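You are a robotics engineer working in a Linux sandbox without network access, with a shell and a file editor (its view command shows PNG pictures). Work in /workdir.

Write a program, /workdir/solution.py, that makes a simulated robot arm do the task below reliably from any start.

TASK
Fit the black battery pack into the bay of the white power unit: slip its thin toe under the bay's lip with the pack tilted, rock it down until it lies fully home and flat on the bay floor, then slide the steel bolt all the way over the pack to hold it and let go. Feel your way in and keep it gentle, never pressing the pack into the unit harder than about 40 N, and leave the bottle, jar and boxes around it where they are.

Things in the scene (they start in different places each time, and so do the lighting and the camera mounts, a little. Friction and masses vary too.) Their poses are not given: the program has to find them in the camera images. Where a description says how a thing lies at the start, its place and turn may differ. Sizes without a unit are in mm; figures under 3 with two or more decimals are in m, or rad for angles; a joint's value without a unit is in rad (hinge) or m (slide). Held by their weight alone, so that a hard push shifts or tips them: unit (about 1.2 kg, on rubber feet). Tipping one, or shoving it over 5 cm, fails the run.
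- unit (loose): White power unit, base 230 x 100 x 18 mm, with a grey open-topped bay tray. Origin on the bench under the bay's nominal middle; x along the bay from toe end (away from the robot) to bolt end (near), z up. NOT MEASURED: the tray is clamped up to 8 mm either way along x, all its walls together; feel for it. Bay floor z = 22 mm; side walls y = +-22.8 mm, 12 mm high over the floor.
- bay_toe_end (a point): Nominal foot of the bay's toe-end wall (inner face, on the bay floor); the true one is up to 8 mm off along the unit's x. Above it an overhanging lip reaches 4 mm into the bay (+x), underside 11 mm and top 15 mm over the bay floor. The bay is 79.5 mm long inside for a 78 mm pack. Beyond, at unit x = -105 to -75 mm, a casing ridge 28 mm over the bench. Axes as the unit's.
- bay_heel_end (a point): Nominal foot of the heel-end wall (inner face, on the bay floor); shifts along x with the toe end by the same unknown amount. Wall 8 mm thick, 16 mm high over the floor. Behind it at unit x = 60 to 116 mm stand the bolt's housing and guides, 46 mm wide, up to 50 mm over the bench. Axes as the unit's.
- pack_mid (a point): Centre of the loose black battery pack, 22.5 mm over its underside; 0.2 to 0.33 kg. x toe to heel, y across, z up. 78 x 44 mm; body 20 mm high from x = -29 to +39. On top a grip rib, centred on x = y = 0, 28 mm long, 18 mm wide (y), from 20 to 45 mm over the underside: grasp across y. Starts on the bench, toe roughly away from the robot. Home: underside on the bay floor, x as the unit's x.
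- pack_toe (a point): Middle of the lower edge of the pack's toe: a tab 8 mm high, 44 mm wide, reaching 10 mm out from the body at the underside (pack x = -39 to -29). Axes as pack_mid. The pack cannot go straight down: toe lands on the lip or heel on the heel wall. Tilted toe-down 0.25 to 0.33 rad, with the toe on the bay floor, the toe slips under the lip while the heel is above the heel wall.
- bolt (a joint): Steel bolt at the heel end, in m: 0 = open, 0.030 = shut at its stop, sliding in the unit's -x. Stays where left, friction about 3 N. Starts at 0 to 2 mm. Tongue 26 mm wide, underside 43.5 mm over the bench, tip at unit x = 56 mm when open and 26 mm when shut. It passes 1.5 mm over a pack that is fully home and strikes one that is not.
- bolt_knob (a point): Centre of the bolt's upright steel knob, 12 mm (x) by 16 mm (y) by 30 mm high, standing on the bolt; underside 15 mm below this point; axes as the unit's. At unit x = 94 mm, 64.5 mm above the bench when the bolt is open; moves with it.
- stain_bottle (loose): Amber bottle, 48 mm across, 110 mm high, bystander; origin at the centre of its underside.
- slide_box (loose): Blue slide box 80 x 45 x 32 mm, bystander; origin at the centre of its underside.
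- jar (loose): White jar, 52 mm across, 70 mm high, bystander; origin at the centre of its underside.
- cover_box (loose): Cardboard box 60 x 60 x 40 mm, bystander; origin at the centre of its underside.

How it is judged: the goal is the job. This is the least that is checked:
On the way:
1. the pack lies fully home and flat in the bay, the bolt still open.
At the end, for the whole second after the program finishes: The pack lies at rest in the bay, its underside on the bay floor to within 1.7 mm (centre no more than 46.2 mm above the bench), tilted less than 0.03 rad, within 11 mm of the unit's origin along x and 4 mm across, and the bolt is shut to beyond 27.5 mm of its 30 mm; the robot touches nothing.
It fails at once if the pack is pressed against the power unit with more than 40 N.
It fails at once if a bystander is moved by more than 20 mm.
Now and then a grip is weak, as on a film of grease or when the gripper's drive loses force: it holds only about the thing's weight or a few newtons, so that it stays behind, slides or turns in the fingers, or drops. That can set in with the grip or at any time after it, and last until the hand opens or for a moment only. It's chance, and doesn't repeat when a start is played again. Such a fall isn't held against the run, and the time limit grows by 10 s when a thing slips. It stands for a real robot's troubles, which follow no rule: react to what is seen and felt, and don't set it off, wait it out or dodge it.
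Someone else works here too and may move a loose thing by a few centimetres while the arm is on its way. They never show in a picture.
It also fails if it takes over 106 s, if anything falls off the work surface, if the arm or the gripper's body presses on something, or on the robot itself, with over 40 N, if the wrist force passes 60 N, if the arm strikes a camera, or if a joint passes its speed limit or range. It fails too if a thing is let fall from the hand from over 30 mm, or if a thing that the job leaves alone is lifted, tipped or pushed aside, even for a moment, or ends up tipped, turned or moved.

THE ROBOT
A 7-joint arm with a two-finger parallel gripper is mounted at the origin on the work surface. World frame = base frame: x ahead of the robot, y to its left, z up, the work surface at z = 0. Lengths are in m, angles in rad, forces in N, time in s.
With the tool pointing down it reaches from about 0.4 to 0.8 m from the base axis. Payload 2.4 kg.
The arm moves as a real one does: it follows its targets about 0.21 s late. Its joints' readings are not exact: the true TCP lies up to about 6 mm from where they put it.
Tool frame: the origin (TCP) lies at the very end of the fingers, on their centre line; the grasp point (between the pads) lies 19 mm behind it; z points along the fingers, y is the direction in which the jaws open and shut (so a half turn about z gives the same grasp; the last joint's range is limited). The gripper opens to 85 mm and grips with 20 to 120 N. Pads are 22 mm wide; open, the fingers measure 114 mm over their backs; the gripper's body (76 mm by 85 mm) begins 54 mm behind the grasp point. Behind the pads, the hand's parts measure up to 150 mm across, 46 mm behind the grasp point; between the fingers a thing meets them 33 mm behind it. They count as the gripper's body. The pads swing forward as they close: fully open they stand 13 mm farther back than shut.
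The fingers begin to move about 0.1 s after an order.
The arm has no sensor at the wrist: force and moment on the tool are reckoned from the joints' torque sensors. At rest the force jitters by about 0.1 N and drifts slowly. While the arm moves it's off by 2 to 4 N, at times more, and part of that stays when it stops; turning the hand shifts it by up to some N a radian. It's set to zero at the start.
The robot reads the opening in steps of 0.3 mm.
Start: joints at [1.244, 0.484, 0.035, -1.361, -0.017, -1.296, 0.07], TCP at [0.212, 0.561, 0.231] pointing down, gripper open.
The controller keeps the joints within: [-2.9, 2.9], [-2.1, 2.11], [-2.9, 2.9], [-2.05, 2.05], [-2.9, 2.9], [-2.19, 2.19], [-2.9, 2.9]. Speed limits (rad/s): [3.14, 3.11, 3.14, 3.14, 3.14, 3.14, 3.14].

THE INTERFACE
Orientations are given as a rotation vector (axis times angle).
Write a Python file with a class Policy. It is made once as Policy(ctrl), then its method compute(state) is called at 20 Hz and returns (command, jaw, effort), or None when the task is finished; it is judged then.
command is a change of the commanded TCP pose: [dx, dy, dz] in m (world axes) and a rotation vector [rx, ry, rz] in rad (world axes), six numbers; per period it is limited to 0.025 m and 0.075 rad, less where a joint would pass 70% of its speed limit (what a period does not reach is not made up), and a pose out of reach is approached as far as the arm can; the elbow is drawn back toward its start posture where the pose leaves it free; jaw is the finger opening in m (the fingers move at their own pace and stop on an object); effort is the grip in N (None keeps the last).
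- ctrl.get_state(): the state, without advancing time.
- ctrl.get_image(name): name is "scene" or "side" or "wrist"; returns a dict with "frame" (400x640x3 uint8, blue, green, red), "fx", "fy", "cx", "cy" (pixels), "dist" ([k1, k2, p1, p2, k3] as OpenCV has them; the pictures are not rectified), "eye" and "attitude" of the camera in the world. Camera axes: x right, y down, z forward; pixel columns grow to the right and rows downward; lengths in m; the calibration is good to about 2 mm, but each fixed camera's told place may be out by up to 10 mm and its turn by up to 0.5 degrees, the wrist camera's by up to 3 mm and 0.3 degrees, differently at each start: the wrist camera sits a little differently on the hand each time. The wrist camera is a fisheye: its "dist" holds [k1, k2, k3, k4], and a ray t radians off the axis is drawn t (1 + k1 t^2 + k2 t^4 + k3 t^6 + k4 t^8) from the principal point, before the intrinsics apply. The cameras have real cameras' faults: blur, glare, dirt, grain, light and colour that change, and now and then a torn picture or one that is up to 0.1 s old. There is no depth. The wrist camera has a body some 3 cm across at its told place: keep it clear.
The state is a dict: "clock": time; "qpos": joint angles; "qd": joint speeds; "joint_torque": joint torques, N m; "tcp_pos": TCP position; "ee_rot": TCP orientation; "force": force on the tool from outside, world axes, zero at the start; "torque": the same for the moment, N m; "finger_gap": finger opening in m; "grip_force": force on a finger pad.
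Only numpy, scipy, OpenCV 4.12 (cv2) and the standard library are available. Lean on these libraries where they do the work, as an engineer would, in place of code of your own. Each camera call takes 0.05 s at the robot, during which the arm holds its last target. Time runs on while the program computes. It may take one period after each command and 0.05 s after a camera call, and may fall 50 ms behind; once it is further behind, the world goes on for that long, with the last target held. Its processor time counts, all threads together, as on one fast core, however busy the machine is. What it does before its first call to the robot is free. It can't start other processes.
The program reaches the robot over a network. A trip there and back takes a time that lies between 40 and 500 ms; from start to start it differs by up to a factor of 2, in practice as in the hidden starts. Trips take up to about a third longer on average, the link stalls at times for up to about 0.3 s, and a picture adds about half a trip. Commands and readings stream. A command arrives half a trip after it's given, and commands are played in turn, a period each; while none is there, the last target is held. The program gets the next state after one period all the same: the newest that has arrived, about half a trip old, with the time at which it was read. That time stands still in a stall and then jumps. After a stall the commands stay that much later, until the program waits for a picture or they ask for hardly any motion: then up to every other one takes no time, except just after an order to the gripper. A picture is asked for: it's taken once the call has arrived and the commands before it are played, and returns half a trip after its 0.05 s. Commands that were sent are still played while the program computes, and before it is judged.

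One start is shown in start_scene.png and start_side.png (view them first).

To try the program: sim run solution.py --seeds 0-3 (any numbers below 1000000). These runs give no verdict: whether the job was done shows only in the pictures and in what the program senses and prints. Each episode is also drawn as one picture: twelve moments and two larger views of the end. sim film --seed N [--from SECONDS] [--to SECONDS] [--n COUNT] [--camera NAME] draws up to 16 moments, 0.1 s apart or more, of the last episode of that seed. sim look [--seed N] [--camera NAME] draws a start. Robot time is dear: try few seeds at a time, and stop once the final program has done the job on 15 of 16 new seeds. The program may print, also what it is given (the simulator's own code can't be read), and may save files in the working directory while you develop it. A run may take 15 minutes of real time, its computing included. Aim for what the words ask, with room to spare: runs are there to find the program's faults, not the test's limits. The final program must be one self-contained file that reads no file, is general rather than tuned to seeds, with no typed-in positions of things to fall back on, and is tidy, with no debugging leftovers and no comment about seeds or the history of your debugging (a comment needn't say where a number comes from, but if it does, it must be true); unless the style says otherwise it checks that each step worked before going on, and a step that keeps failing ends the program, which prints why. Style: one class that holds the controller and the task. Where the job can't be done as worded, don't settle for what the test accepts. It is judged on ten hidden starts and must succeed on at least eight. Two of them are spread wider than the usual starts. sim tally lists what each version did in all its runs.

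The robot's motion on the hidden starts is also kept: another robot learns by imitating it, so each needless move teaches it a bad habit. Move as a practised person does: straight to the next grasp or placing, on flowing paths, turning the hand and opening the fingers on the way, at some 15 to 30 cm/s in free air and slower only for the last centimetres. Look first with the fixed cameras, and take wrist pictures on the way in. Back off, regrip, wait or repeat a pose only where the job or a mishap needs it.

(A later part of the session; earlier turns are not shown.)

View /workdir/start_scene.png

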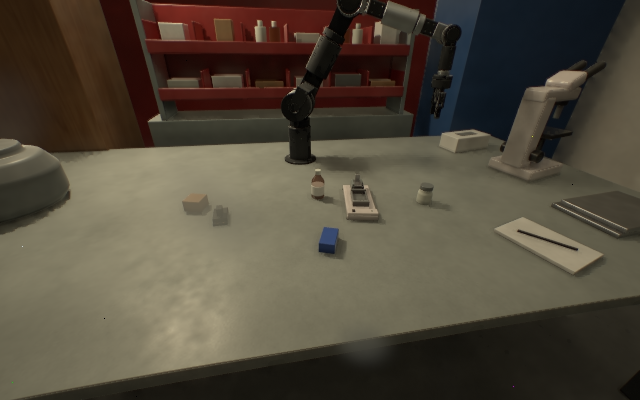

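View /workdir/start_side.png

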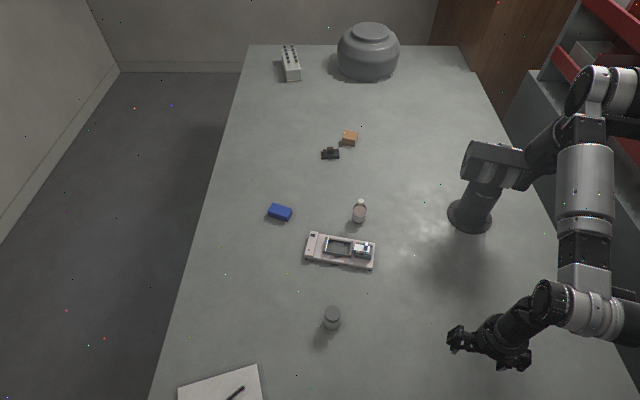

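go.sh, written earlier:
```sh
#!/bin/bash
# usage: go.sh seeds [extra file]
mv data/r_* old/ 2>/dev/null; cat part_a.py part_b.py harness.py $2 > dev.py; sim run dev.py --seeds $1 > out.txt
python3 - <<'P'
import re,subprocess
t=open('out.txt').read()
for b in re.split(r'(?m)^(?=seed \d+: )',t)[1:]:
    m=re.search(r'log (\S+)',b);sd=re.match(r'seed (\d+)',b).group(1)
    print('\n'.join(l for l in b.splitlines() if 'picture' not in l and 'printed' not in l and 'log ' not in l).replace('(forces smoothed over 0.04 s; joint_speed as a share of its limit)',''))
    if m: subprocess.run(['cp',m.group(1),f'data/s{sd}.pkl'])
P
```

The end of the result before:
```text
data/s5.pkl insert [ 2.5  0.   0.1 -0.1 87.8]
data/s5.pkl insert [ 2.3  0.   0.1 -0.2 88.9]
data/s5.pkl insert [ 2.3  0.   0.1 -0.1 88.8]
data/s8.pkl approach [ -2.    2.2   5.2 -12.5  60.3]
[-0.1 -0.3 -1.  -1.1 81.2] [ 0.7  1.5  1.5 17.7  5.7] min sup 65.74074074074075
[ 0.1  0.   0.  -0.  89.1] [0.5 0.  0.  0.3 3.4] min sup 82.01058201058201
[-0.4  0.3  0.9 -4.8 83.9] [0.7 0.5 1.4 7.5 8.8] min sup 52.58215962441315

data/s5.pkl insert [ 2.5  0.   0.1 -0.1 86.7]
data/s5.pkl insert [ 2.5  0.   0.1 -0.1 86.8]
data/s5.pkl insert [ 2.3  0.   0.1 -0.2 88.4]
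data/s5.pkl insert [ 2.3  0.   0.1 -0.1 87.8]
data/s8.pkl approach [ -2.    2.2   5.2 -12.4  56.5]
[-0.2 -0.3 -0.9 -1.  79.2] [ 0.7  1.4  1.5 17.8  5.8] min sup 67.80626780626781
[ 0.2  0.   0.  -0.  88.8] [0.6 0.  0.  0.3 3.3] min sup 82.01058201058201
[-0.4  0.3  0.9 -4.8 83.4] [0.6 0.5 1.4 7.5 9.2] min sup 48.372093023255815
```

```bash
cd /workdir && cat part_a.py
```

```bash
cd /workdir && sed -n 1,400p part_b.py
```

```bash
cd /workdir && sed -n '401,$p' part_b.py; cat harness.py go.sh pt.py rep.py; sim tally
```

```text
"""Fit the battery pack into the power unit's bay, toe first, and bolt it in.

The fixed cameras find the pack and the unit roughly. Box models fitted to edges in the wrist
camera's pictures then place them exactly. The held pack and the bay are measured in the same
picture, so that the errors of the arm and of the camera's mount cancel. The bay's floor, its toe
wall and the bolt's stop are found by touch.
"""
import itertools
from collections import Counter, deque
from types import SimpleNamespace

import cv2
import numpy as np
from scipy.ndimage import gaussian_filter1d, uniform_filter1d
from scipy.spatial.transform import Rotation

cv2.setNumThreads(1)

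MM = 1e-3
PERIOD = 0.05
X, Y, Z, ROLL, PITCH, YAW, TRAY_X, BOLT_X = range(8)  # what a fit can vary, in a model's own axes

# Box models in mm: x0, x1, y0, y1, z0, z1, the part the box moves with, and its tone against the
# bench (-1 dark, +1 light). The pack's origin is the middle of its underside.
FIXED, TRAY, BOLT = range(3)
PACK_BOXES = [
    (-39, -29, -22, 22, 0, 8, FIXED, -1),                # toe
    (-37.5, -34, -13.4, -6.6, 8, 8.3, FIXED, 0),       # gold contacts
    (-37.5, -34, 6.6, 13.4, 8, 8.3, FIXED, 0),
    (-29, 39, -22, 22, 0, 20, FIXED, -1),                # body
    (-14, 14, -9, 9, 20, 45, FIXED, -1),                 # grip rib
]
UNIT_BOXES = [
    (-105, 125, -50, 50, 3, 18, FIXED, 0.4),             # base
    (-105, -75.7, -50, 50, 18, 28, FIXED, 0.4),          # ridge
    (-99, -84, 25.5, 35, 28, 28.8, FIXED, -1),         # switch
    (-39.75, 39.75, -22.8, 22.8, 18, 22, TRAY, -0.7),    # bay floor
    (-39.75, 39.75, -27.8, -22.8, 18, 34, TRAY, -0.4),   # side walls
    (-39.75, 39.75, 22.8, 27.8, 18, 34, TRAY, -0.4),
    (-47.75, -39.75, -27.8, 27.8, 18, 33, TRAY, -0.4),   # toe wall
    (-47.75, -35.75, -27.8, 27.8, 33, 37, TRAY, 0),      # lip
    (39.75, 47.75, -27.8, 27.8, 18, 38, TRAY, -0.4),     # heel wall
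    (60, 116, -23, 23, 18, 43, FIXED, -0.3),             # bolt housing
    (64, 116, -20, -14, 43, 50, FIXED, 0),               # guides
    (64, 116, 14, 20, 43, 50, FIXED, 0),
    (56.5, 108, -13, 13, 49, 49.5, BOLT, 0.4),           # top of the tongue
    (88, 100, -8, 8, 49.5, 79.5, BOLT, 0),               # knob
]
BAY_END, BAY_FLOOR = -39.75 * MM, 22 * MM
HALF_PACK, TOE_HEIGHT = 39 * MM, 8 * MM
KNOB, STROKE = 94 * MM, 30 * MM

FAST, BRISK, SLOW = 0.28, 0.16, 0.08  # m/s
TURN_RATE = 0.9                       # rad/s
CLEAR = 0.13                          # height that passes over everything on the bench
NEAREST = 0.43                        # paths bend to stay this far from the arm's base
GRASP_HEIGHT = 26 * MM                # fingertips over the pack's underside
KNOB_HEIGHT = 60 * MM                 # fingertips over the bench
KNOB_REACH = 17 * MM                  # half the knob plus half a finger, along the bolt
PACK_OPENING, KNOB_OPENING = 44 * MM, 34 * MM
PACK_EFFORT, PUSH_EFFORT = 100, 40    # N
EMPTY_GAP, FREE_GAP = 9 * MM, 22 * MM  # fingers on the rib or the knob stand between these
TILT = 0.31
ASIDE = 45 * MM                       # held this far to one side, the pack leaves the bay in view
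HOVER = 22 * MM                       # toe over the bay floor for the last look
ENTRY = 9 * MM                        # toe from the toe wall on the way down: clear of lip and bolt
PRESS = 2.1 * MM                      # how far the target runs ahead where contact is expected
STALLED = 1.1                         # s without progress that count as contact
TOUCH, KNOCK = 2.5, 6.0               # N that count as contact where it is expected, and elsewhere
PACK_SUPPORT, HELD_SUPPORT, UNIT_SUPPORT = 0.5, 0.45, 0.42  # least support of a fit to be trusted
ATTEMPTS = 4

DOWN = np.array([0, 0, -1.0])
HAND_DOWN = np.diag([-1.0, 1, -1, 1])  # the tool in a thing's axes, the camera on the toe's side
GOOD_GRIP = HAND_DOWN + np.outer([0, 0, GRASP_HEIGHT, 0], [0, 0, 0, 1])
CORNERS = np.array(list(itertools.product((0, 1), repeat=3)))


# ---------------------------------------------------------------------------------- geometry

def pose(position=(0, 0, 0), rotvec=(0, 0, 0)):
    """4 x 4 transform from a position and a rotation vector."""
    t = np.eye(4)
    t[:3, :3] = cv2.Rodrigues(np.array(rotvec, float))[0]
    t[:3, 3] = position
    return t


def apply(t, points):
    return np.asarray(points) @ t[:3, :3].T + t[:3, 3]


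def change(a, b):
    """Shift and rotation vector, in world axes, that take pose a to pose b."""
    turn = Rotation.from_matrix(b[:3, :3] @ a[:3, :3].T).as_rotvec()
    return np.r_[b[:3, 3] - a[:3, 3], turn]


def offset_of(a, b):
    """Shift and rotation vector of pose b in the axes of pose a."""
    return change(np.eye(4), np.linalg.inv(a) @ b)


def yaw_of(t):
    return np.arctan2(t[1, 0], t[0, 0])


def level(t):
    return pose(t[:3, 3], (0, 0, yaw_of(t)))


def raised(t, height):
    """The pose moved straight up to `height`, unless it is higher already."""
    return pose((0, 0, max(height - t[2, 3], 0))) @ t


def trajectory(start, legs, blend=0.45):
    """One pose per period along legs (pose, speed), with corners and ends smoothed over `blend`."""
    knots = np.array([np.zeros(6)] + [change(start, goal) for goal, _ in legs])
    steps = np.diff(knots, axis=0)
    durations = np.maximum(np.linalg.norm(steps[:, :3], axis=1) / [speed for _, speed in legs],
                           np.linalg.norm(steps[:, 3:], axis=1) / TURN_RATE)
    times = np.r_[0, np.cumsum(durations + 1e-6)]
    half = round(blend / PERIOD) // 2
    ticks = np.arange(1 - half, np.ceil(times[-1] / PERIOD) + half + 1) * PERIOD
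    path = np.column_stack([np.interp(ticks, times, column) for column in knots.T])
    path = uniform_filter1d(path, 2 * half + 1, axis=0, mode="nearest")
    turned = pose(-start[:3, 3]) @ start
    return [pose(start[:3, 3] + row[:3], row[3:]) @ turned for row in path]


# ------------------------------------------------------------------------------------ models

def build_model(boxes, step):
    """Boxes in m, and points about `step` apart on their edges."""
    table = np.array(boxes, float)
    lo, hi = table[:, 0:6:2] * MM, table[:, 1:6:2] * MM
    part = table[:, 6].astype(int)
    rows = []
    for b, along, up1, up2 in itertools.product(range(len(lo)), range(3), (0, 1), (0, 1)):
        size = hi[b] - lo[b]
        a1, a2 = sorted({0, 1, 2} - {along}, reverse=True)
        n1, n2 = np.eye(3)[a1] * (2 * up1 - 1), np.eye(3)[a2] * (2 * up2 - 1)
        marking = size[2] < MM
        if marking and n1[2] <= 0:
            continue
        if marking:
            places = np.linspace(MM, size[along] - MM, max(6, round(size[along] / (2 * MM))))
        else:
            places = np.linspace(0, size[along], max(2, round(size[along] / step)) + 1)[1:-1]
        for place in places:
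            p = (lo[b] + hi[b] + n1 * size + n2 * size) / 2
            p[along] = lo[b, along] + place
            around = p + 0.1 * MM * np.array([n1 - n2, n2 - n1, n1 + n2])[:, None]
            filled = ((around > lo) & (around < hi)).all(2).any(1).tolist()
            foot = filled == [True, False, True] and n1[2] < 0
            if foot or not any(filled):
                rows.append((p, np.eye(3)[along], n1, n2, size[a2], size[a1], b, marking, foot))
    names = "point", "tangent", "n1", "n2", "width1", "width2", "box", "marking", "foot"
    edges = dict(zip(names, map(np.array, zip(*rows))))
    return SimpleNamespace(lo=lo, hi=hi, part=part, tone=table[:, 7], rides=part[edges["box"]],
                           **edges)


PACK = build_model(PACK_BOXES, 2.5 * MM)
UNIT = build_model(UNIT_BOXES, 4 * MM)
LOADED_UNIT = build_model(UNIT_BOXES + [(*box[:4], box[4] + 22, box[5] + 22, TRAY, box[7])
                                        for box in PACK_BOXES if box[7] < 0], 4 * MM)


def thing(model, t, tray=0.0, bolt=0.0):
    """A model at pose t, with its tray and bolt moved."""
    shift = np.outer([0, tray, -bolt], [1, 0, 0])
    return SimpleNamespace(model=model, pose=t, tray=tray, bolt=bolt, support=0.0,
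                           lo=model.lo + shift[model.part], hi=model.hi + shift[model.part],
                           point=model.point + shift[model.rides])


def stepped(obj, step):
    return thing(obj.model, obj.pose @ pose(step[:3], step[3:6]), obj.tray + step[TRAY_X],
                 obj.bolt + step[BOLT_X])


def fingers(tool, gap):
    """Boxes that cover the fingers and their links."""
    half, back = gap / 2 / MM, 13 * (gap / 0.085) ** 2
    right = np.array([[(-13, half - 1, -45 - back), (13, half + 18, 2 - back)],
                      [(-20, half - 8, -80), (20, half + 45, -33 - back)]]) * MM
    both = np.vstack([right, right * [1, -1, 1]])
    return SimpleNamespace(pose=tool, lo=both.min(1), hi=both.max(1))


def ray_hits(solid, points, directions):
    """For each ray and each of the solid's boxes: where the ray enters it, or infinity."""
    back = np.linalg.inv(solid.pose)
    start = apply(back, points).T[:, :, None]
    ray = (directions @ back[:3, :3].T + 1e-12).T[:, :, None]
    near = (solid.lo.T[:, None] + 0.05 * MM - start) / ray
    far = (solid.hi.T[:, None] - 0.05 * MM - start) / ray
    enter, leave = np.minimum(near, far).max(0), np.maximum(near, far).min(0)
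    return np.where((enter < leave) & (leave > 0), enter, np.inf)


# ------------------------------------------------------------------------------------ vision

def lens_map(shot):
    """Pixel map from a pinhole view of the same focal length into the camera's picture."""
    size = (800, 480)
    told = np.array([[shot["fx"], 0, shot["cx"]], [0, shot["fy"], shot["cy"]], [0, 0, 1]])
    ideal = np.array([[shot["fx"], 0, (size[0] - 1) / 2], [0, shot["fx"], (size[1] - 1) / 2],
                      [0, 0, 1]])
    lens = cv2.fisheye if len(shot["dist"]) == 4 else cv2
    return lens.initUndistortRectifyMap(told, np.asarray(shot["dist"], float), np.eye(3), ideal,
                                        size, cv2.CV_32FC1)


def make_view(shot, pixel_map):
    """A picture rectified to a pinhole view; `faint` is the least edge slope above its grain."""
    gray = cv2.cvtColor(shot["frame"], cv2.COLOR_BGR2GRAY)
    value = np.log(cv2.medianBlur(shot["frame"].max(2), 3) + np.float32(8))
    grain = np.median(np.abs(cv2.Laplacian(gray[::2, ::2], cv2.CV_32F))) / 3
    gray, value = (cv2.remap(image.astype(np.float32), *pixel_map, cv2.INTER_LINEAR,
                             borderValue=np.nan) for image in (gray, value))
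    return SimpleNamespace(gray=gray, value=value, faint=0.7 + 0.4 * grain, focal=shot["fx"],
                           centre=(np.array(gray.shape[::-1]) - 1) / 2, eye=np.array(shot["eye"]),
                           from_world=np.linalg.inv(pose(shot["eye"], shot["attitude"])), hand=())


def project(view, points):
    q = apply(view.from_world, points)
    return q[..., :2] / q[..., 2:] * view.focal + view.centre


def visible_edges(view, obj, others=()):
    """The edge points that show as a distinct line, and for each the way it should get lighter."""
    m = obj.model
    sight = apply(np.linalg.inv(obj.pose), view.eye) - obj.point
    scale = view.focal / (sight ** 2).sum(1)
    face1 = (sight * m.n1).sum(1) * m.width1 * scale  # the two faces' widths in pixels
    face2 = (sight * m.n2).sum(1) * m.width2 * scale
    outline = (face1 * face2 < 0) | m.marking
    distinct = np.where(m.foot, face2 > 5, outline | (np.minimum(face1, face2) > 5))
    index = np.flatnonzero(distinct)
    for solid in (obj, *others, *view.hand):
        points = apply(obj.pose, obj.point[index])
        index = index[ray_hits(solid, points, view.eye - points).min(1) > 1]
    # Compare the tone of the edge's own face with that of what shows just beyond the edge.
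    first = face1[index, None] > 0
    outward = np.where(first, m.n2[index], m.n1[index])
    upright = np.where(first, m.n1[index], m.n2[index])[:, 2] < 0.5
    beyond = apply(obj.pose, obj.point[index] + 0.3 * MM * outward)
    hits = ray_hits(obj, beyond, beyond - view.eye)
    behind = np.where(np.isfinite(hits.min(1)), m.tone[hits.argmin(1)], 0)
    contrast = np.where(outline[index], behind - m.tone[m.box[index]] + 0.5 * upright,
                        np.where(upright, 0, -1))
    return index, outward * np.sign(contrast)[:, None]


def edge_profiles(view, obj, edges, reach):
    """Image edge strength across the model's edge points, every half pixel up to +-reach.

    Also gives how far each point moves across its edge per unit of each fit parameter. Points
    outside the picture are left out.
    """
    m, (index, lighter) = obj.model, edges
    local = obj.point[index]
    to_camera = view.from_world @ obj.pose
    q = apply(to_camera, local)
    flat = q[:, :2] / q[:, 2:]
    flow = view.focal / q[:, 2:, None] * (to_camera[:2, :3] - flat[:, :, None] * to_camera[2, :3])
    tangents = np.einsum("nij,nj->ni", flow, m.tangent[index])
    tangents /= np.linalg.norm(tangents, axis=1, keepdims=True)
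    normals = tangents[:, ::-1] * [1, -1]
    g = np.einsum("ni,nij->nj", normals, flow)
    jac = np.c_[g, np.cross(local, g), g[:, 0] * (m.rides[index] == TRAY),
                -g[:, 0] * (m.rides[index] == BOLT)]
    across = np.arange(-reach - 2, reach + 2.1, 0.5)[:, None]
    line = np.float32((flat * view.focal + view.centre)[:, None] + across * normals[:, None])
    profile = sum(cv2.remap(view.gray, line + np.float32(k * tangents[:, None]), None,
                            cv2.INTER_LINEAR, borderValue=np.nan) for k in (-1.5, 0, 1.5)) / 3
    inside = np.isfinite(profile[:, len(across) // 2])
    slope = np.nan_to_num(2 * gaussian_filter1d(profile, 1.6, axis=1, order=1, radius=4)[:, 4:-4])
    wrong_way = slope * (g * lighter).sum(1, keepdims=True) < 0
    strength = np.abs(slope)
    discounted = strength / (5 + strength / (2 * view.faint))
    return np.where(wrong_way, discounted, strength)[inside], jac[inside]


def sweep(view, obj, groups, others=()):
    """Try every offset within each group's spans {parameter: span}; keep the best edge match."""
    reach = 30
    for spans in groups:
        edges = visible_edges(view, obj, others)
        if len(edges[0]) < 20:
            break
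        slope, jac = edge_profiles(view, obj, edges, reach)
        if len(jac) < 20:
            break
        basis = np.eye(8)
        sight = apply(np.linalg.inv(obj.pose), view.eye)
        basis[Z, :3] = sight / np.linalg.norm(sight)  # height is tried along the line of sight
        basis = basis[list(spans)]
        rates = np.float32(basis @ jac.T)
        counts = np.ceil(np.abs(rates).max(1) * list(spans.values()) / 1.5).clip(1, 24).astype(int)
        axes = [np.linspace(-span, span, 2 * n + 1) for span, n in zip(spans.values(), counts)]
        trials = np.stack(np.meshgrid(*axes), -1).reshape(-1, len(axes)).astype(np.float32)
        sharp = np.maximum(slope - 0.7 * uniform_filter1d(slope, 15, axis=1), 0)
        merit = uniform_filter1d(np.float32(sharp / (sharp + 4 * view.faint)), 3, axis=1)
        where = np.rint(2 * (trials @ rates + reach)).astype(np.int32).clip(0, 4 * reach)
        scores = merit.take(where + np.arange(len(jac), dtype=np.int32) * merit.shape[1]).sum(1)
        scores -= 1e-3 * np.abs(trials / list(spans.values())).sum(1)  # a tie goes to no change
        obj = stepped(obj, trials[scores.argmax()] @ basis)
    return obj


def refine(view, obj, sigma, others=(), prior=None):
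    """Robust least-squares fit of the model's edges to the nearest image edges.

    sigma: how far each parameter may be from `prior` (default: from its present value). The
    result's `support` is the share of its visible edges that lie on image edges.
    """
    prior, sigma = prior or obj, np.asarray(sigma, float)
    edges = visible_edges(view, obj, others)
    if len(edges[0]) < 20:
        return stepped(obj, np.zeros(8))
    for reach in (4, 3, 3, 3):
        slope, jac = edge_profiles(view, obj, edges, reach)
        before, here, after = slope[:, :-2], slope[:, 1:-1], slope[:, 2:]
        across = np.arange(-reach + 0.5, reach, 0.5)
        peaks = here * ((here > before) & (here >= after))
        pick = np.arange(len(jac)), (peaks * np.exp(-(across / reach) ** 2)).argmax(1)
        bend = np.minimum(before[pick] - 2 * here[pick] + after[pick], -1e-6)
        offset = across[pick[1]] + np.clip((before[pick] - after[pick]) / bend, -1, 1) / 4
        trust = peaks[pick] ** 2 / (peaks[pick] ** 2 + (6 * view.faint) ** 2)
        drift = np.r_[offset_of(prior.pose, obj.pose), obj.tray - prior.tray, obj.bolt - prior.bolt]
        step = np.zeros(8)
        for spread in (2, 1.5, 1, 1):
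            weight = 0.5 * trust / (1 + ((offset - jac @ step) / spread) ** 2)
            step = np.linalg.solve(jac.T * weight @ jac + np.diag(sigma ** -2),
                                   jac.T @ (weight * offset) - drift / sigma ** 2)
        obj = stepped(obj, step)
    on_edge = (np.abs(offset - jac @ step) < 1.5) & (peaks[pick] > view.faint)
    obj.support = on_edge.sum() / max(len(jac), 40)
    return obj


def search(view, start, half, yaws, cell, others=()):
    """Best template match of a thing, turned by each of `yaws`, within `half` (x, y) of `start`.

    The picture is mapped onto a level plane through the thing, where a shift of the thing is a
    shift of its template. The result carries the match's `score`.
    """
    m, centre = start.model, start.pose[:3, 3]
    height = centre[2] + 15 * MM
    rim = int((np.linalg.norm(m.point[:, :2], axis=1).max() + 20 * MM) / cell)
    nx, ny = (np.asarray(half) / cell).astype(int) + rim
    x, y = np.meshgrid(np.arange(-nx, nx + 1) * cell, np.arange(-ny, ny + 1) * cell)
    plane = np.dstack([x + centre[0], y + centre[1], np.full_like(x, height)])
    value = view.value.copy()
    for solid in (*others, *view.hand):
        for lo, hi in zip(solid.lo, solid.hi):
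            outline = project(view, apply(solid.pose, lo + CORNERS * (hi - lo)))
            cv2.fillConvexPoly(value, cv2.convexHull(np.rint(outline).astype(np.int32)), np.nan)
    value = cv2.remap(value, project(view, plane).astype(np.float32), None, cv2.INTER_LINEAR,
                      borderValue=np.nan)
    seen = value[np.isfinite(value)]
    value = cv2.GaussianBlur(value - (np.median(seen) if seen.size else 0), (5, 5), 0.8)
    slope = np.nan_to_num(cv2.Sobel(value, -1, 1, 0) + 1j * cv2.Sobel(value, -1, 0, 1)) / 8
    direction = slope ** 2 / (np.abs(slope) ** 2 + 0.04 ** 2)  # twice the edge's angle
    maps = np.float32(np.dstack([direction.real, direction.imag,
                                 np.nan_to_num(value).clip(-1, 0.5)]))

    def to_cells(points):
        ray = points - view.eye
        hit = view.eye + ray * (height - view.eye[2]) / ray[..., 2:]
        return (hit[..., :2] - centre[:2]) / cell + rim

    unhidden = SimpleNamespace(eye=view.eye, focal=view.focal, hand=())
    matches = []
    for yaw in yaws:
        turned = pose(centre, (0, 0, yaw)) @ pose(-centre) @ start.pose
        obj = thing(m, turned, start.tray, start.bolt)
        index, _ = visible_edges(unhidden, obj)
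        index = index[~m.marking[index]]
        points = apply(turned, obj.point[index])
        cells = to_cells(points)
        along = (to_cells(points + MM * m.tangent[index] @ turned[:3, :3].T) - cells) @ [1, 1j]
        lines = np.zeros((2 * rim + 1, 2 * rim + 1), complex)
        column, row = np.clip(np.rint(cells).astype(int), 0, 2 * rim).T
        np.add.at(lines, (row, column), -(along / np.abs(along)) ** 2 / len(index))
        tone = np.zeros(lines.shape, np.float32)
        for lo, hi, shade in zip(obj.lo, obj.hi, m.tone):
            outline = to_cells(apply(turned, lo + CORNERS * (hi - lo)))
            cv2.fillConvexPoly(tone, cv2.convexHull(np.rint(outline).astype(np.int32)), shade)
        around = cv2.dilate(np.uint8(tone != 0), np.ones((7, 7), np.uint8)) > 0
        tone[around] -= tone[around].mean()
        template = np.float32(np.dstack([lines.real, lines.imag, tone / np.abs(tone).sum()]))
        _, score, _, (column, row) = cv2.minMaxLoc(cv2.matchTemplate(maps, template, cv2.TM_CCORR))
        shift = np.array([column + rim - nx, row + rim - ny, 0]) * cell
        matches.append(thing(m, pose(shift) @ turned, start.tray, start.bolt))
        matches[-1].score = score
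    return max(matches, key=lambda match: match.score)
```

```text

def seated(unit, x=0.75 * MM, z=0.0, tilt=0.0, y=0.0):
    """Pose of a pack with its toe x from the bay's toe wall and z over the bay's floor."""
    toe = pose((BAY_END + unit.tray + x, y, BAY_FLOOR + z), (0, -tilt, 0))
    return level(unit.pose) @ toe @ pose((HALF_PACK, 0, 0))


def locate_roughly(views, model, yaws, cell):
    """Search the arm's whole reach in one fixed view, and let the other one vote as well."""
    strips = [pose((0.57, y, 0), (0, 0, np.pi)) for y in (-0.33, -0.11, 0.11, 0.33)]
    found = [search(views[0], thing(model, strip), (0.22, 0.11), yaws, cell) for strip in strips]
    for match in found:
        match.score += search(views[1], match, (0.04, 0.04), (-0.1, 0, 0.1), cell).score
    return max(found, key=lambda match: match.score)


def best_supported(fits):
    return max(fits, key=lambda fit: fit.support)


def fit_pack(view, start, half, yaws, others=(), on_bench=True):
    """The pack at the pose `start`, or within `half` of it. Off the bench it may lean."""
    def fit(pack, more_groups, roll, pitch):
        groups = [{Y: 8 * MM, YAW: 0.15}, {X: 10 * MM, Y: 2 * MM, Z: 6 * MM},
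                  {Y: 2 * MM, YAW: 0.04, Z: 4 * MM}, *more_groups]
        sigma = [0.02, 0.02, 4 * MM, roll, pitch, 0.1, 1, 1]
        return refine(view, sweep(view, pack, groups, others), sigma, others)

    unmoved = thing(PACK, start)
    starts = unmoved, search(view, unmoved, (half, half), yaws, 2 * MM)
    if on_bench:
        return best_supported(fit(pack, [], 0.005, 0.005) for pack in starts)
    pitching = {X: 4 * MM, PITCH: 0.12, Z: 6 * MM}
    square = best_supported(fit(pack, [pitching], 0.005, 0.05) for pack in starts)
    rolled = fit(square, [{Y: 6 * MM, ROLL: 0.3, Z: 4 * MM}, pitching], 0.1, 0.05)
    return rolled if rolled.support > square.support + 0.15 else square


def fit_unit(view, unit, others=(), half=0.0, slide=TRAY_X, model=UNIT):
    """The unit within `half` of where it was last seen, with at most one sliding part free."""
    unit = thing(model, level(unit.pose), unit.tray, unit.bolt)
    if half:
        unit = search(view, unit, (half, half), np.linspace(-0.24, 0.24, 9), 2.5 * MM, others)
    along = {X: 8 * MM}
    sigma = [0.02, 0.02, 6 * MM, 0.005, 0.005, 0.1, MM, 0.01 * MM]
    if slide:
        along[slide], sigma[slide] = 9 * MM, 4 * MM
    groups = [{Y: 7 * MM, YAW: 0.04, Z: 5 * MM}, along, {X: 2 * MM, Y: MM, Z: 4 * MM}]
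    return refine(view, sweep(view, unit, groups, others), sigma, others)


def pose_supports(view, unit):
    """How well a pack fits lying home, propped on the heel wall, and propped on the lip."""
    unit = thing(UNIT, unit.pose, unit.tray, unit.bolt)
    sigma = [2 * MM, MM, 2 * MM, 0.01, 0.02, 0.01, 1, 1]
    starts = ((seated(unit), 2 * MM), (seated(unit, 8 * MM, 0, 0.22), 6 * MM),
              (seated(unit, 2 * MM, 15 * MM, -0.19), 2 * MM))
    return [refine(view, sweep(view, thing(PACK, start), [{X: span, Y: MM, Z: 2 * MM}], [unit]),
                   sigma, [unit]).support for start, span in starts]


def fit_held_pack(view, grip, sigma):
    """The pack in the fingers: near `grip` if it fits there, else wherever it has slipped to."""
    def fit(start, groups, place, lean):
        start = thing(PACK, view.tool @ start)
        return refine(view, sweep(view, start, groups), [place] * 3 + [0.004, lean, 0.004, 1, 1],
                      prior=start)

    pack = fit(grip, [{X: 5 * MM, Y: 4 * MM, Z: 3 * MM}], sigma, 0.008)
    if pack.support > HELD_SUPPORT + 0.1:
        return pack
    groups = [{X: 10 * MM, Z: 12 * MM}, {X: 3 * MM, PITCH: 0.07, Z: 4 * MM}]
    pivot = pose((0, 0, -10 * MM))
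    turned = [fit(pivot @ pose(rotvec=(0, pitch, 0)) @ np.linalg.inv(pivot) @ grip, groups, 0.02, 0.1)
              for pitch in np.linspace(-0.48, 0.48, 9)]
    slipped = best_supported(turned)
    return slipped if slipped.support > pack.support + 0.12 else pack


# -------------------------------------------------------------------------------------- task

class Policy:
    """The task as a chain of steps.

    A step is a generator of tool targets, one per period, that returns the step to follow. One
    whose check fails raises RuntimeError(reason, step that puts it right).
    """

    def __init__(self, ctrl):
        self.ctrl = ctrl
        self.state = ctrl.get_state()
        self.forces = deque([self.state["force"]], maxlen=3)
        self.target = self.tool()
        self.jaw, self.effort = self.state["finger_gap"], PACK_EFFORT
        self.lens_maps = {}
        self.mount = None            # the tool in the wrist camera's axes
        self.centring = np.eye(4)    # undoes the sideways error of the wrist camera's told place
        self.grip = None             # the pack in the tool's axes, while it is held
        self.pack = self.unit = None
        self.failures = Counter()
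        self.task = self.run()

    def compute(self, state):
        if state["clock"] > self.state["clock"]:
            self.forces.append(state["force"])
        self.state = state
        target = next(self.task, None)
        if target is None:
            return None
        command, self.target = change(self.target, target), target
        return command, self.jaw, self.effort

    def run(self):
        step = self.survey
        while step:
            try:
                step = yield from step()
            except RuntimeError as setback:
                reason, remedy = setback.args
                self.failures[step] += 1
                if remedy is None or self.failures[step] >= ATTEMPTS:
                    self.report(f"giving up: {reason}")
                    return
                self.report(f"setback: {reason}")
                step = remedy
        self.report("the pack is home and the bolt is shut")

    def report(self, text):
        print(f"{self.state['clock']:5.1f} s  {text}")

    # Sensing

    def tool(self):
        return pose(self.state["tcp_pos"], self.state["ee_rot"])

    def look(self, camera="wrist"):
        shot = self.ctrl.get_image(camera)
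        self.state = self.ctrl.get_state()
        if camera not in self.lens_maps:
            self.lens_maps[camera] = lens_map(shot)
        view = make_view(shot, self.lens_maps[camera])
        if camera == "wrist":
            if self.mount is None:
                self.mount = view.from_world @ self.tool()
            view.tool = np.linalg.inv(view.from_world) @ self.mount
            view.hand = [fingers(view.tool @ np.linalg.inv(self.centring), self.state["finger_gap"])]
        return view

    def observe(self, fit, least_support):
        """Fit a thing in a wrist picture, or in a second one if the first is spoilt; else None."""
        for _ in range(2):
            found = fit(self.look())
            if found.support >= least_support:
                return found
        return None

    def observe_bay(self, half, sigma):
        """Measure the held pack and the unit in one picture."""
        for _ in range(2):
            view = self.look()
            self.check_held()
            pack = fit_held_pack(view, self.grip, sigma)
            unit = fit_unit(view, self.unit, [pack], half)
            if pack.support >= HELD_SUPPORT and unit.support >= UNIT_SUPPORT:
                break
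            half = max(half, 0.05)
        if unit.support < UNIT_SUPPORT:
            raise RuntimeError("the unit is not where it was seen", self.relocate_unit)
        self.unit = unit
        if pack.support >= HELD_SUPPORT:
            self.grip = np.linalg.inv(view.tool) @ pack.pose
        slip = offset_of(self.grip, GOOD_GRIP)
        return (pack.support >= HELD_SUPPORT and abs(slip[PITCH]) < 0.12
                and np.linalg.norm(slip[:3]) < 10 * MM)

    def check_held(self):
        if self.grip is not None and self.state["finger_gap"] < EMPTY_GAP:
            self.pack = thing(PACK, self.tool() @ self.grip)
            self.grip = None
            raise RuntimeError("the pack has left the fingers", self.retrieve)

    def toe_at(self, x, z, tilt, y=0.0):
        """Tool pose that puts the held pack's toe x from the toe wall and z over the bay floor."""
        return seated(self.unit, x, z, tilt, y) @ np.linalg.inv(self.grip)

    def toe(self, tool=None):
        """Where the arm's readings put the held pack's toe, as x, y, z of `toe_at`, and its tilt."""
        tool = self.tool() if tool is None else tool
        pack = np.linalg.inv(seated(self.unit, -HALF_PACK)) @ tool @ self.grip
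        return (*apply(pack, (-HALF_PACK, 0, 0)), np.arcsin(pack[2, 0]))

    def hand_at(self, t, x, z):
        """Tool pose with the fingertips at x, z in the axes t of a thing."""
        return t @ pose((x, 0, z)) @ HAND_DOWN @ self.centring

    # Motion

    def move(self, *legs, blend=0.45):
        for target in trajectory(self.target, legs, blend):
            yield target
            self.check_held()

    def hold(self, seconds):
        for _ in range(round(seconds / PERIOD)):
            yield self.target

    def feel(self, legs, direction, short_of_end, lead=5 * MM, slack=MM, blend=0.25, touch=TOUCH):
        """Follow the legs until something resists along `direction`; says whether it did.

        Contact is expected from `short_of_end` before the path's end on. The readings come late,
        so the force is bounded by how far the target may run ahead of the measured position: by
        `lead` before that stretch, and by less on it.
        """
        path = deque(trajectory(self.target, legs, blend))
        end = path[-1][:3, 3] @ direction
        trail, advanced = [], self.state["clock"]
        while self.state["clock"] - advanced < STALLED:
            self.check_held()
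            travel = self.state["tcp_pos"] @ direction
            push = -np.mean(self.forces, axis=0) @ direction
            trail.append((travel, push))
            earlier = [f for s, f in trail if s < travel - 4 * MM] or [trail[0][1]]
            near = max(travel, end - short_of_end)
            if push - np.mean(earlier[-4:]) > (touch if near == travel else KNOCK):
                return True
            if not path and end - travel < slack:
                return False
            if path and path[0][:3, 3] @ direction < min(travel + lead, near + PRESS):
                advanced = self.state["clock"]
                yield path.popleft()
            else:
                yield self.target
        return True

    def close_fingers(self, opening, effort):
        """Says whether the fingers closed on something."""
        self.jaw, self.effort = opening, effort
        for _ in range(round(2.5 / PERIOD)):
            yield self.target
            gap = self.state["finger_gap"]
            if gap < EMPTY_GAP or (gap < FREE_GAP and self.state["grip_force"] > effort / 3):
                break
        return EMPTY_GAP < gap < FREE_GAP

    def open_fingers(self, opening):
        self.jaw, self.grip = opening, None
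        for _ in range(round(2 / PERIOD)):
            if self.state["finger_gap"] > FREE_GAP:
                break
            yield self.target

    def fly_over(self, goal):
        """To a pose above everything on the bench, not cutting in too close to the arm's base."""
        legs = []
        if self.target[2, 3] < goal[2, 3]:
            legs.append((raised(self.target, goal[2, 3]), FAST))
        half_way = change(self.target, goal) / 2
        middle = raised(self.target, goal[2, 3])[:3, 3] / 2 + goal[:3, 3] / 2
        radius = np.hypot(*middle[:2])
        if radius < NEAREST < min(np.hypot(*self.target[:2, 3]), np.hypot(*goal[:2, 3])) + 0.03:
            middle[:2] *= NEAREST / radius
            legs.append((pose(middle, half_way[3:]) @ pose(-self.target[:3, 3]) @ self.target, FAST))
        yield from self.move(*legs, (goal, FAST))

    # The steps of the job

    def survey(self):
        """Find the unit and the pack with the fixed cameras."""
        views = self.look("side"), self.look("scene")
        self.look()
        self.unit = locate_roughly(views, UNIT, np.linspace(-0.7, 0.7, 15), 4 * MM)
        self.pack = locate_roughly(views, PACK, np.linspace(-1.0, 1.0, 9), 3 * MM)
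        yield self.target
        if self.unit.score < 0.6 or self.pack.score < 0.9:
            raise RuntimeError("the fixed cameras do not show both pack and unit", self.survey)
        return self.approach

    def approach(self):
        """Bring the open hand over the pack, and see where it really is."""
        self.jaw = PACK_OPENING
        yield from self.fly_over(self.hand_at(self.pack.pose, 0, CLEAR))
        yaws = np.linspace(-0.6, 0.6, 9)
        pack = self.observe(lambda view: fit_pack(view, self.pack.pose, 0.08, yaws), PACK_SUPPORT)
        if pack is None:
            raise RuntimeError("the pack is not where it was seen", self.retrieve)
        self.pack = pack
        return self.grasp

    def grasp(self):
        """Come down along the pack's own axis, look once more and take it by the rib."""
        flat = not self.on_unit(self.pack)
        square = level if flat else np.array
        others = () if flat else [self.unit]
        yield from self.move((self.hand_at(square(self.pack.pose), 0, 65 * MM), BRISK))
        yield from self.hold(0.15)
        start = square(self.pack.pose)
        pack = self.observe(lambda view: fit_pack(view, start, 0.05, (-0.3, -0.15, 0, 0.15, 0.3),
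                                                  others, flat), PACK_SUPPORT)
        if pack is None:
            raise RuntimeError("the pack is not under the hand", self.retrieve)
        self.pack = thing(PACK, square(pack.pose))
        legs = [(self.hand_at(self.pack.pose, 0, GRASP_HEIGHT), SLOW)]
        if np.linalg.norm(offset_of(start, self.pack.pose)[:2]) > 6 * MM:
            legs.insert(0, (self.hand_at(self.pack.pose, 0, 60 * MM), SLOW))
        yield from self.move(*legs, blend=0.35)
        yield from self.hold(0.1)
        if not (yield from self.close_fingers(0.0, PACK_EFFORT)):
            raise RuntimeError("the fingers missed the rib", self.retrieve)
        self.grip = np.linalg.inv(self.target) @ self.pack.pose
        return self.carry if flat else self.back_out

    def carry(self):
        """Carry the pack to the unit, look at the bay from beside it, and tilt on the way down."""
        side = np.clip(self.toe()[Y], -ASIDE, ASIDE)
        yield from self.fly_over(self.toe_at(ENTRY, CLEAR - BAY_FLOOR, 0.1, side))
        sound = self.observe_bay(0.07, 3 * MM)
        self.centring = pose((0, -self.grip[1, 3], 0))
        legs = [(self.toe_at(ENTRY, HOVER, TILT), BRISK)]
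        x, y, z, _ = self.toe()
        if abs(y) > ASIDE + 15 * MM or abs(x - ENTRY) > 30 * MM:
            legs.insert(0, (self.toe_at(ENTRY, z, 0.1, np.clip(y, -ASIDE, ASIDE)), BRISK))
        if not sound:
            yield from self.move(*legs[:-1], (self.toe_at(ENTRY, HOVER + 15 * MM, TILT), BRISK))
            raise RuntimeError("the pack has slipped in the fingers", self.set_down)
        yield from self.move(*legs)
        return self.insert

    def insert(self):
        """Toe down to the floor, forward under the lip to the wall, then rock the heel in."""
        for _ in range(3):
            yield from self.hold(0.3)
            if not self.observe_bay(0, MM):
                raise RuntimeError("the pack has slipped in the fingers", self.set_down)
            x, y, z, tilt = self.toe()
            if np.hypot(x - ENTRY, y) < 6 * MM and z > HOVER - 5 * MM:
                break
            yield from self.move((self.toe_at(ENTRY, HOVER, TILT), SLOW))
        forward = -level(self.unit.pose)[:3, 0]

        legs = [(self.toe_at(ENTRY, 17 * MM, TILT), 0.015),
                (self.toe_at(ENTRY, -7 * MM, TILT), 0.010)]
        touched = yield from self.feel(legs, DOWN, 9.5 * MM, lead=6 * MM)
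        floor = self.toe()[Z]
        if floor > 6 * MM:
            raise RuntimeError("the toe came down on the bay's rim", self.back_out)
        if not touched:
            raise RuntimeError("the pack gives way in the fingers", self.regrip)

        # From here on x is that of the toe's upper edge, which leads while the pack is tilted.
        def leg(x, z, tilt):
            return self.toe_at(x + TOE_HEIGHT * np.sin(tilt), floor + z, tilt), 0.008

        def upper_edge(tool):
            x, _, _, tilt = self.toe(tool)
            return x - TOE_HEIGHT * np.sin(tilt)

        yield from self.move((self.toe_at(ENTRY, floor + 0.6 * MM, TILT), 0.03), blend=0.15)
        if not (yield from self.feel([leg(-6 * MM, 0.6 * MM, TILT)], forward, 6.5 * MM)):
            raise RuntimeError("the pack gives way in the fingers", self.regrip)

        # The toe stays lightly pressed to the wall until the heel is past the top of its own wall.
        pressed = min(upper_edge(self.target), upper_edge(self.tool()) - MM)
        legs = [leg(pressed, 0.4 * MM, 0.24), leg(pressed, 0, 0.16)]
        if not (yield from self.feel(legs, DOWN, 0, lead=5 * MM, slack=np.inf, blend=0.15)):
            wall = upper_edge(self.tool())
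            legs = [leg(wall + 0.5 * MM, -0.3 * MM, 0.1), leg(wall + 0.9 * MM, -1.2 * MM, 0)]
            yield from self.feel(legs, DOWN, 2 * MM, lead=5 * MM, slack=2.2 * MM, blend=0.15)
        _, _, z, tilt = self.toe()
        if z + HALF_PACK * np.sin(tilt) > floor + 3.5 * MM:
            raise RuntimeError("the heel does not go down into the bay", self.back_out)
        return self.release

    def release(self):
        """Let go, rise clear of the rib and see that the pack lies home."""
        yield from self.open_fingers(PACK_OPENING)
        above = self.hand_at(level(self.unit.pose), self.unit.tray + 3 * MM, 70 * MM)
        yield from self.move((above, SLOW), blend=0.25)
        if not self.observe_home():
            raise RuntimeError("the pack does not lie home", self.retrieve)
        return self.shut_bolt

    def observe_home(self, slide=None):
        """Update the unit; says whether the pack lies home rather than propped up or elsewhere."""
        for half in (0, 0.04):
            view = self.look()
            unit = fit_unit(view, self.unit, (), half, slide, LOADED_UNIT)
            home, *propped = pose_supports(view, unit)
            self.note("say", "home %.2f" % home, np.array(propped) * 100)
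            if unit.support >= UNIT_SUPPORT and home > max(0.4, max(propped) - 0.1):
                self.unit = thing(UNIT, unit.pose, unit.tray, unit.bolt)
                return True
        self.pack = thing(PACK, seated(self.unit))
        return False

    def shut_bolt(self):
        """Push the bolt until it meets its stop, draw back and see that it is shut."""
        stopped = yield from self.push_bolt(self.unit.bolt, STROKE)
        felt = self.unit.bolt
        if not self.observe_home(BOLT_X):
            raise RuntimeError("the pack does not lie home", self.reopen_bolt)
```

```text
        seen, self.unit.bolt = self.unit.bolt, min(felt, self.unit.bolt)
        self.note("say", "bolt", stopped, "%.1f %.1f" % (felt / MM, seen / MM))
        at_stop = stopped and felt > STROKE - 3.5 * MM and seen > STROKE - 8 * MM
        if not (at_stop or seen > STROKE - 1.5 * MM):
            blocked_again = stopped and self.failures[self.shut_bolt] % 2
            raise RuntimeError("the bolt is not fully shut",
                               self.reopen_bolt if blocked_again else self.shut_bolt)

    def push_bolt(self, start, goal):
        """Pass the knob between the fingers, close them beyond it and push it with their sides.

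        A grip on the knob would couple the stiff arm to the unit and could lift it off its feet.
        Says whether the bolt came up against something.
        """
        unit, way = level(self.unit.pose), 1 if goal else -1

        def pushing(bolt, height=KNOB_HEIGHT):
            return self.hand_at(unit, KNOB - bolt + way * KNOB_REACH, height)

        self.jaw = KNOB_OPENING
        yield from self.move((pushing(start - way * 6 * MM), BRISK), blend=0.35)
        yield from self.hold(0.1)
        if (yield from self.close_fingers(3 * MM, PUSH_EFFORT)):
            raise RuntimeError("the fingers closed on the knob", self.withdraw)
        legs = [(pushing(goal + way * 6 * MM, KNOB_HEIGHT - 2 * MM), 0.025)]
        stopped = yield from self.feel(legs, -way * unit[:3, 0], 7.5 * MM, lead=16 * MM, touch=3.0)
        reached = KNOB + way * KNOB_REACH - offset_of(unit, self.tool())[X]
        self.unit = thing(UNIT, unit, self.unit.tray, np.clip(reached, 0, STROKE))
        self.jaw = PACK_OPENING
        yield from self.move((pushing(reached - way * 4 * MM), SLOW),
                             (pushing(reached - way * 4 * MM, 95 * MM), BRISK),
                             (self.hand_at(unit, 5 * MM, 110 * MM), BRISK), blend=0.25)
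        yield from self.hold(0.15)
        return stopped

    # The steps that put a mishap right

    def on_unit(self, pack):
        x, y, _ = apply(np.linalg.inv(self.unit.pose), pack.pose[:3, 3])
        return abs(x) < 0.13 and abs(y) < 0.06

    def back_out(self):
        """Draw the held pack's toe out from under the lip and lift it for another try."""
        x, y, z, tilt = self.toe()
        legs = []
        if z < 10 * MM and x < ENTRY:
            x, z = max(x, TOE_HEIGHT * np.sin(TILT)), min(z + 0.8 * MM, 2.3 * MM)
            legs = [(self.toe_at(x, z, TILT, y), 0.02), (self.toe_at(ENTRY, z, TILT, y), 0.015)]
            x, tilt = ENTRY, TILT
        if np.hypot(x - ENTRY, y) > 15 * MM or abs(offset_of(self.unit.pose, self.tool() @ self.grip)[YAW]) > 0.2:
            return self.carry
        yield from self.move(*legs, (self.toe_at(x, max(z, HOVER), tilt, y), 0.04),
                             (self.toe_at(ENTRY, HOVER, TILT), SLOW), blend=0.25)
        return self.insert

    def set_down(self):
        """Lower a badly held pack until it rests in the mouth of the bay."""
        yield from self.feel([(self.toe_at(ENTRY, HOVER, TILT), 0.03),
                              (self.toe_at(ENTRY, 0, TILT), 0.012)], DOWN, 2 * MM, 6 * MM)
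        return self.regrip

    def regrip(self):
        """Let go of the pack where it rests, to take it afresh."""
        self.pack = thing(PACK, self.tool() @ self.grip)
        yield from self.open_fingers(PACK_OPENING)
        return self.retrieve

    def retrieve(self):
        """Find the pack again, on the bench or on the unit, however it is turned."""
        yield from self.open_fingers(PACK_OPENING)
        for place in (lambda: self.pack, self.find_pack_afresh):
            spot = level(place().pose)
            spot[2, 3] = 0
            yield from self.fly_over(self.hand_at(spot, 0, CLEAR + 0.01))
            yield from self.hold(0.2)
            pack = self.observe(lambda view: self.fit_stray_pack(view, spot), PACK_SUPPORT + 0.1)
            if pack:
                self.pack = pack
                return self.grasp
        raise RuntimeError("the pack is nowhere to be seen with its rib up", self.retrieve)

    def find_pack_afresh(self):
        views = self.look("side"), self.look("scene")
        return locate_roughly(views, PACK, np.linspace(-np.pi / 2, np.pi / 2, 13), 3 * MM)

    def fit_stray_pack(self, view, spot):
        yaws = np.linspace(-np.pi, np.pi, 36, endpoint=False)
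        rough = search(view, thing(PACK, spot), (0.11, 0.11), yaws, 3 * MM).pose
        if np.linalg.norm(offset_of(self.unit.pose, rough)[:2]) < 0.15:
            unit = fit_unit(view, self.unit, [thing(PACK, rough)], 0.04)
            if unit.support >= UNIT_SUPPORT:
                self.unit = unit
        turns = np.array([-0.15, 0, 0.15, np.pi - 0.15, np.pi, np.pi + 0.15])
        found = [fit_pack(view, rough, 0.01, turns[:3]), fit_pack(view, rough, 0.01, turns[3:])]
        found = [pack for pack in found if not self.on_unit(pack)]
        if self.on_unit(thing(PACK, rough)) or not found:
            for height, tilt in ((22, 0), (31, 0.22), (30, -0.19), (38, 0)):
                start = pose((0, 0, height * MM)) @ rough
                for half_turn in (0, np.pi):
                    turned = start @ pose(rotvec=(0, 0, half_turn)) @ pose(rotvec=(0, -tilt, 0))
                    found.append(fit_pack(view, turned, 0.03, turns[:3], [self.unit], False))
        return best_supported(found)

    def relocate_unit(self):
        yield from self.move((raised(self.target, CLEAR + GRASP_HEIGHT), BRISK))
        views = self.look("scene"), self.look("side")
        self.unit = locate_roughly(views, UNIT, np.linspace(-0.7, 0.7, 15), 4 * MM)
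        return self.carry

    def withdraw(self):
        """Let go of the knob and look at the unit again."""
        yield from self.open_fingers(KNOB_OPENING)
        yield from self.move((raised(self.target, 95 * MM), BRISK),
                             (self.hand_at(level(self.unit.pose), 5 * MM, 110 * MM), BRISK))
        return self.shut_bolt if self.observe_home(BOLT_X) else self.reopen_bolt

    def reopen_bolt(self):
        yield from self.push_bolt(STROKE, 0)
        return self.retrieve

import pickle as _pk, time as _t, os as _os, sys as _sys
_Base = Policy; _P=[None]
_ser=lambda o:('P' if o.model is PACK else 'U',o.pose,o.tray,o.bolt,o.support)
def _show(o): return '%s sup %.2f %s rpy %s'%(_ser(o)[0],o.support,o.pose[:3,3]*1000,Rotation.from_matrix(o.pose[:3,:3]).as_euler('xyz')*1000)+(' tray %.1f bolt %.1f'%(o.tray*1000,o.bolt*1000) if o.model is not PACK else '')+(' score %.2f'%o.score if hasattr(o,'score') else '')
def _wrap(name):
    f=globals()[name]
    def g(*a,**k):
        o=f(*a,**k); s=_P[0]; s._w('fit',name,[_ser(o)])
        if name=='fit_held_pack': s._say('held %.2f'%o.support,change(HAND_DOWN,np.linalg.inv(a[0].tool)@o.pose)*1000)
        else: s._say(_show(o))
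        return o
    globals()[name]=g
for _n in ('locate_roughly','fit_pack','fit_unit','fit_held_pack'): _wrap(_n)
class Policy(_Base):
    def __init__(s, ctrl):
        _P[0]=s; s._name='data/r_%d_%d.pkl'%(_t.time()%1e6,_os.getpid()); s._f=open(s._name,'wb'); s._tag=''; print('log',s._name)
        np.set_printoptions(precision=1,suppress=True,linewidth=200)
        super().__init__(ctrl)
    def _w(s,*r):
        _pk.dump(r,s._f); s._f.flush()
    def _say(s,*a):
        s._w('say',s.state['clock'],s._tag,' '.join(map(str,a)))
    def report(s,t):
        s._say('##',t); super().report(t)
    def compute(s, st):
        r=super().compute(st); s._w('tick',s._tag,st,s.target,s.jaw,s.grip,None if s.unit is None else (s.unit.pose,s.unit.tray)); return r
    def look(s,camera='wrist'):
        real=s.ctrl
        class C:
            def get_image(_,n): _.shot=real.get_image(n); return _.shot
            def get_state(_): return real.get_state()
        s.ctrl=c=C(); v=super().look(camera); s.ctrl=real
        s._w('shot',s._tag,camera,c.shot,getattr(v,'tool',None),s.state); return v
    def feel(s,*a,**k):
        r=yield from super().feel(*a,**k)
        s._say('feel',r,np.array(s.toe())*1000 if s.grip is not None else ''); return r
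    def note(s,k,*a): s._say(*a)
def _tagged(n):
    f=getattr(_Base,n)
    def g(s): s._tag=n; return (yield from f(s))
    setattr(Policy,n,g)
for _n in 'survey approach grasp carry insert release shut_bolt withdraw back_out set_down regrip retrieve relocate_unit reopen_bolt'.split():
    if hasattr(_Base,_n): _tagged(_n)
#!/bin/bash
# usage: go.sh seeds [extra file]
mv data/r_* old/ 2>/dev/null; cat part_a.py part_b.py harness.py $2 > dev.py; sim run dev.py --seeds $1 > out.txt
python3 - <<'P'
import re,subprocess
t=open('out.txt').read()
for b in re.split(r'(?m)^(?=seed \d+: )',t)[1:]:
    m=re.search(r'log (\S+)',b);sd=re.match(r'seed (\d+)',b).group(1)
    print('\n'.join(l for l in b.splitlines() if 'picture' not in l and 'printed' not in l and 'log ' not in l).replace('(forces smoothed over 0.04 s; joint_speed as a share of its limit)',''))
    if m: subprocess.run(['cp',m.group(1),f'data/s{sd}.pkl'])
P
class F:
    def __init__(s,f): s.f=f; s.s=open(f).read()
    def rep(s,a,b):
        assert s.s.count(a)==1,(s.s.count(a),a); s.s=s.s.replace(a,b)
    def between(s,a,b,new):
        i=s.s.index(a);j=s.s.index(b,i);s.s=s.s[:i]+new+s.s[j:]
    def save(s): open(s.f,'w').write(s.s)
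from dbg import *;import pickle,sys
np.set_printoptions(precision=1,suppress=True,linewidth=200,legacy='1.25')
def load(f):
    out=[];h=open(f,'rb')
    while True:
        try: out.append(pickle.load(h))
        except Exception: return out
def de(s):
    o=thing(PACK if s[0]=='P' else UNIT,s[1],s[2],s[3]);o.support=s[4];return o
def shots(L):
    out=[]
    for r in L:
        if r[0]=='shot': out.append(SimpleNamespace(tag=r[1],cam=r[2],shot=r[3],tool=r[4],state=r[5],objs={}))
        elif r[0]=='fit' and out:
            for s in r[2]: out[-1].objs[s[0]]=de(s)
        elif r[0]=='grip': out[-1].objs['P']=de(r[1])
    return out
def view(s): return mkview(s.shot,s.tool,s.state['finger_gap'])
def trace(L,tags,step=2):
    g=None;U=None;f0=None
    for r in [r for r in L if r[0]=='tick'][::step]:
        _,tag,st,cmd,jaw,grip,un=r
        if grip is not None:g=grip
        if tag in tags:
            if U is None:U,tray=level(un[0]),un[1];f0=st['force']
            def f(T):
                if g is None: return T[:3,3]*1000
                P=np.linalg.inv(U)@T@g
                return np.r_[(apply(P,[-.039,0,0])-[-.03975+tray,0,.022])*1000,np.arcsin(P[2,0])*100]
            print(tag,'%.2f'%st['clock'],f(cmd),f(pose(st['tcp_pos'],st['ee_rot'])),(st['force']-f0)@U[:3,:3],'%.1f %.0f'%(st['finger_gap']*1000,st['grip_force']))
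if __name__=='__main__':
    if sys.argv[1]=='t': trace(load(sys.argv[2]),sys.argv[3].split(','),int(sys.argv[4]) if len(sys.argv)>4 else 2)
    elif sys.argv[1]=='s':
        for f in sys.argv[2:]:
            print(f)
            for r in load(f):
                if r[0]=='say': print('  %.1f'%r[1],*r[2:])
    else:
        fs=[]
        for f in sys.argv[2:]:
            for s in shots(load(f)):
                if s.cam=='wrist' and s.objs and (sys.argv[1]=='a' or 'U' in s.objs) and s.tag: fs.append(label(overlay(view(s),list(s.objs.values()),(480,480)),'%s %.1f'%(s.tag,s.state['clock'])))
        cv2.imwrite('m.png',tile(fs,4))
version 1, probe0.py: 1 runs, on seeds 0; peak wrist force 0 N, highest fall 0 mm, largest shift of a thing to be left alone 0 mm
version 2, probe1.py: 1 runs, on seeds 0; peak wrist force 1 N, highest fall 0 mm, largest shift of a thing to be left alone 0 mm
version 3, dev.py: 3 runs, on seeds 0-2; peak wrist force 62 N, highest fall 0 mm, largest shift of a thing to be left alone 0 mm
version 4, dev.py: 4 runs, on seeds 0-3; peak wrist force 20 N, highest fall 0 mm, largest shift of a thing to be left alone 0 mm
version 5, dev.py: 4 runs, on seeds 4-7; peak wrist force 15 N, highest fall 0 mm, largest shift of a thing to be left alone 0 mm
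version 6, dev.py: 4 runs, on seeds 4-7; peak wrist force 21 N, highest fall 0 mm, largest shift of a thing to be left alone 0 mm
version 7, dev.py: 8 runs, on seeds 6-13; peak wrist force 16 N, highest fall 8 mm, largest shift of a thing to be left alone 0 mm
version 8, dev.py: 8 runs, on seeds 8,10,12,16,18,24,43,45; peak wrist force 14 N, highest fall 0 mm, largest shift of a thing to be left alone 0 mm
The program as it stands hasn't run.
```

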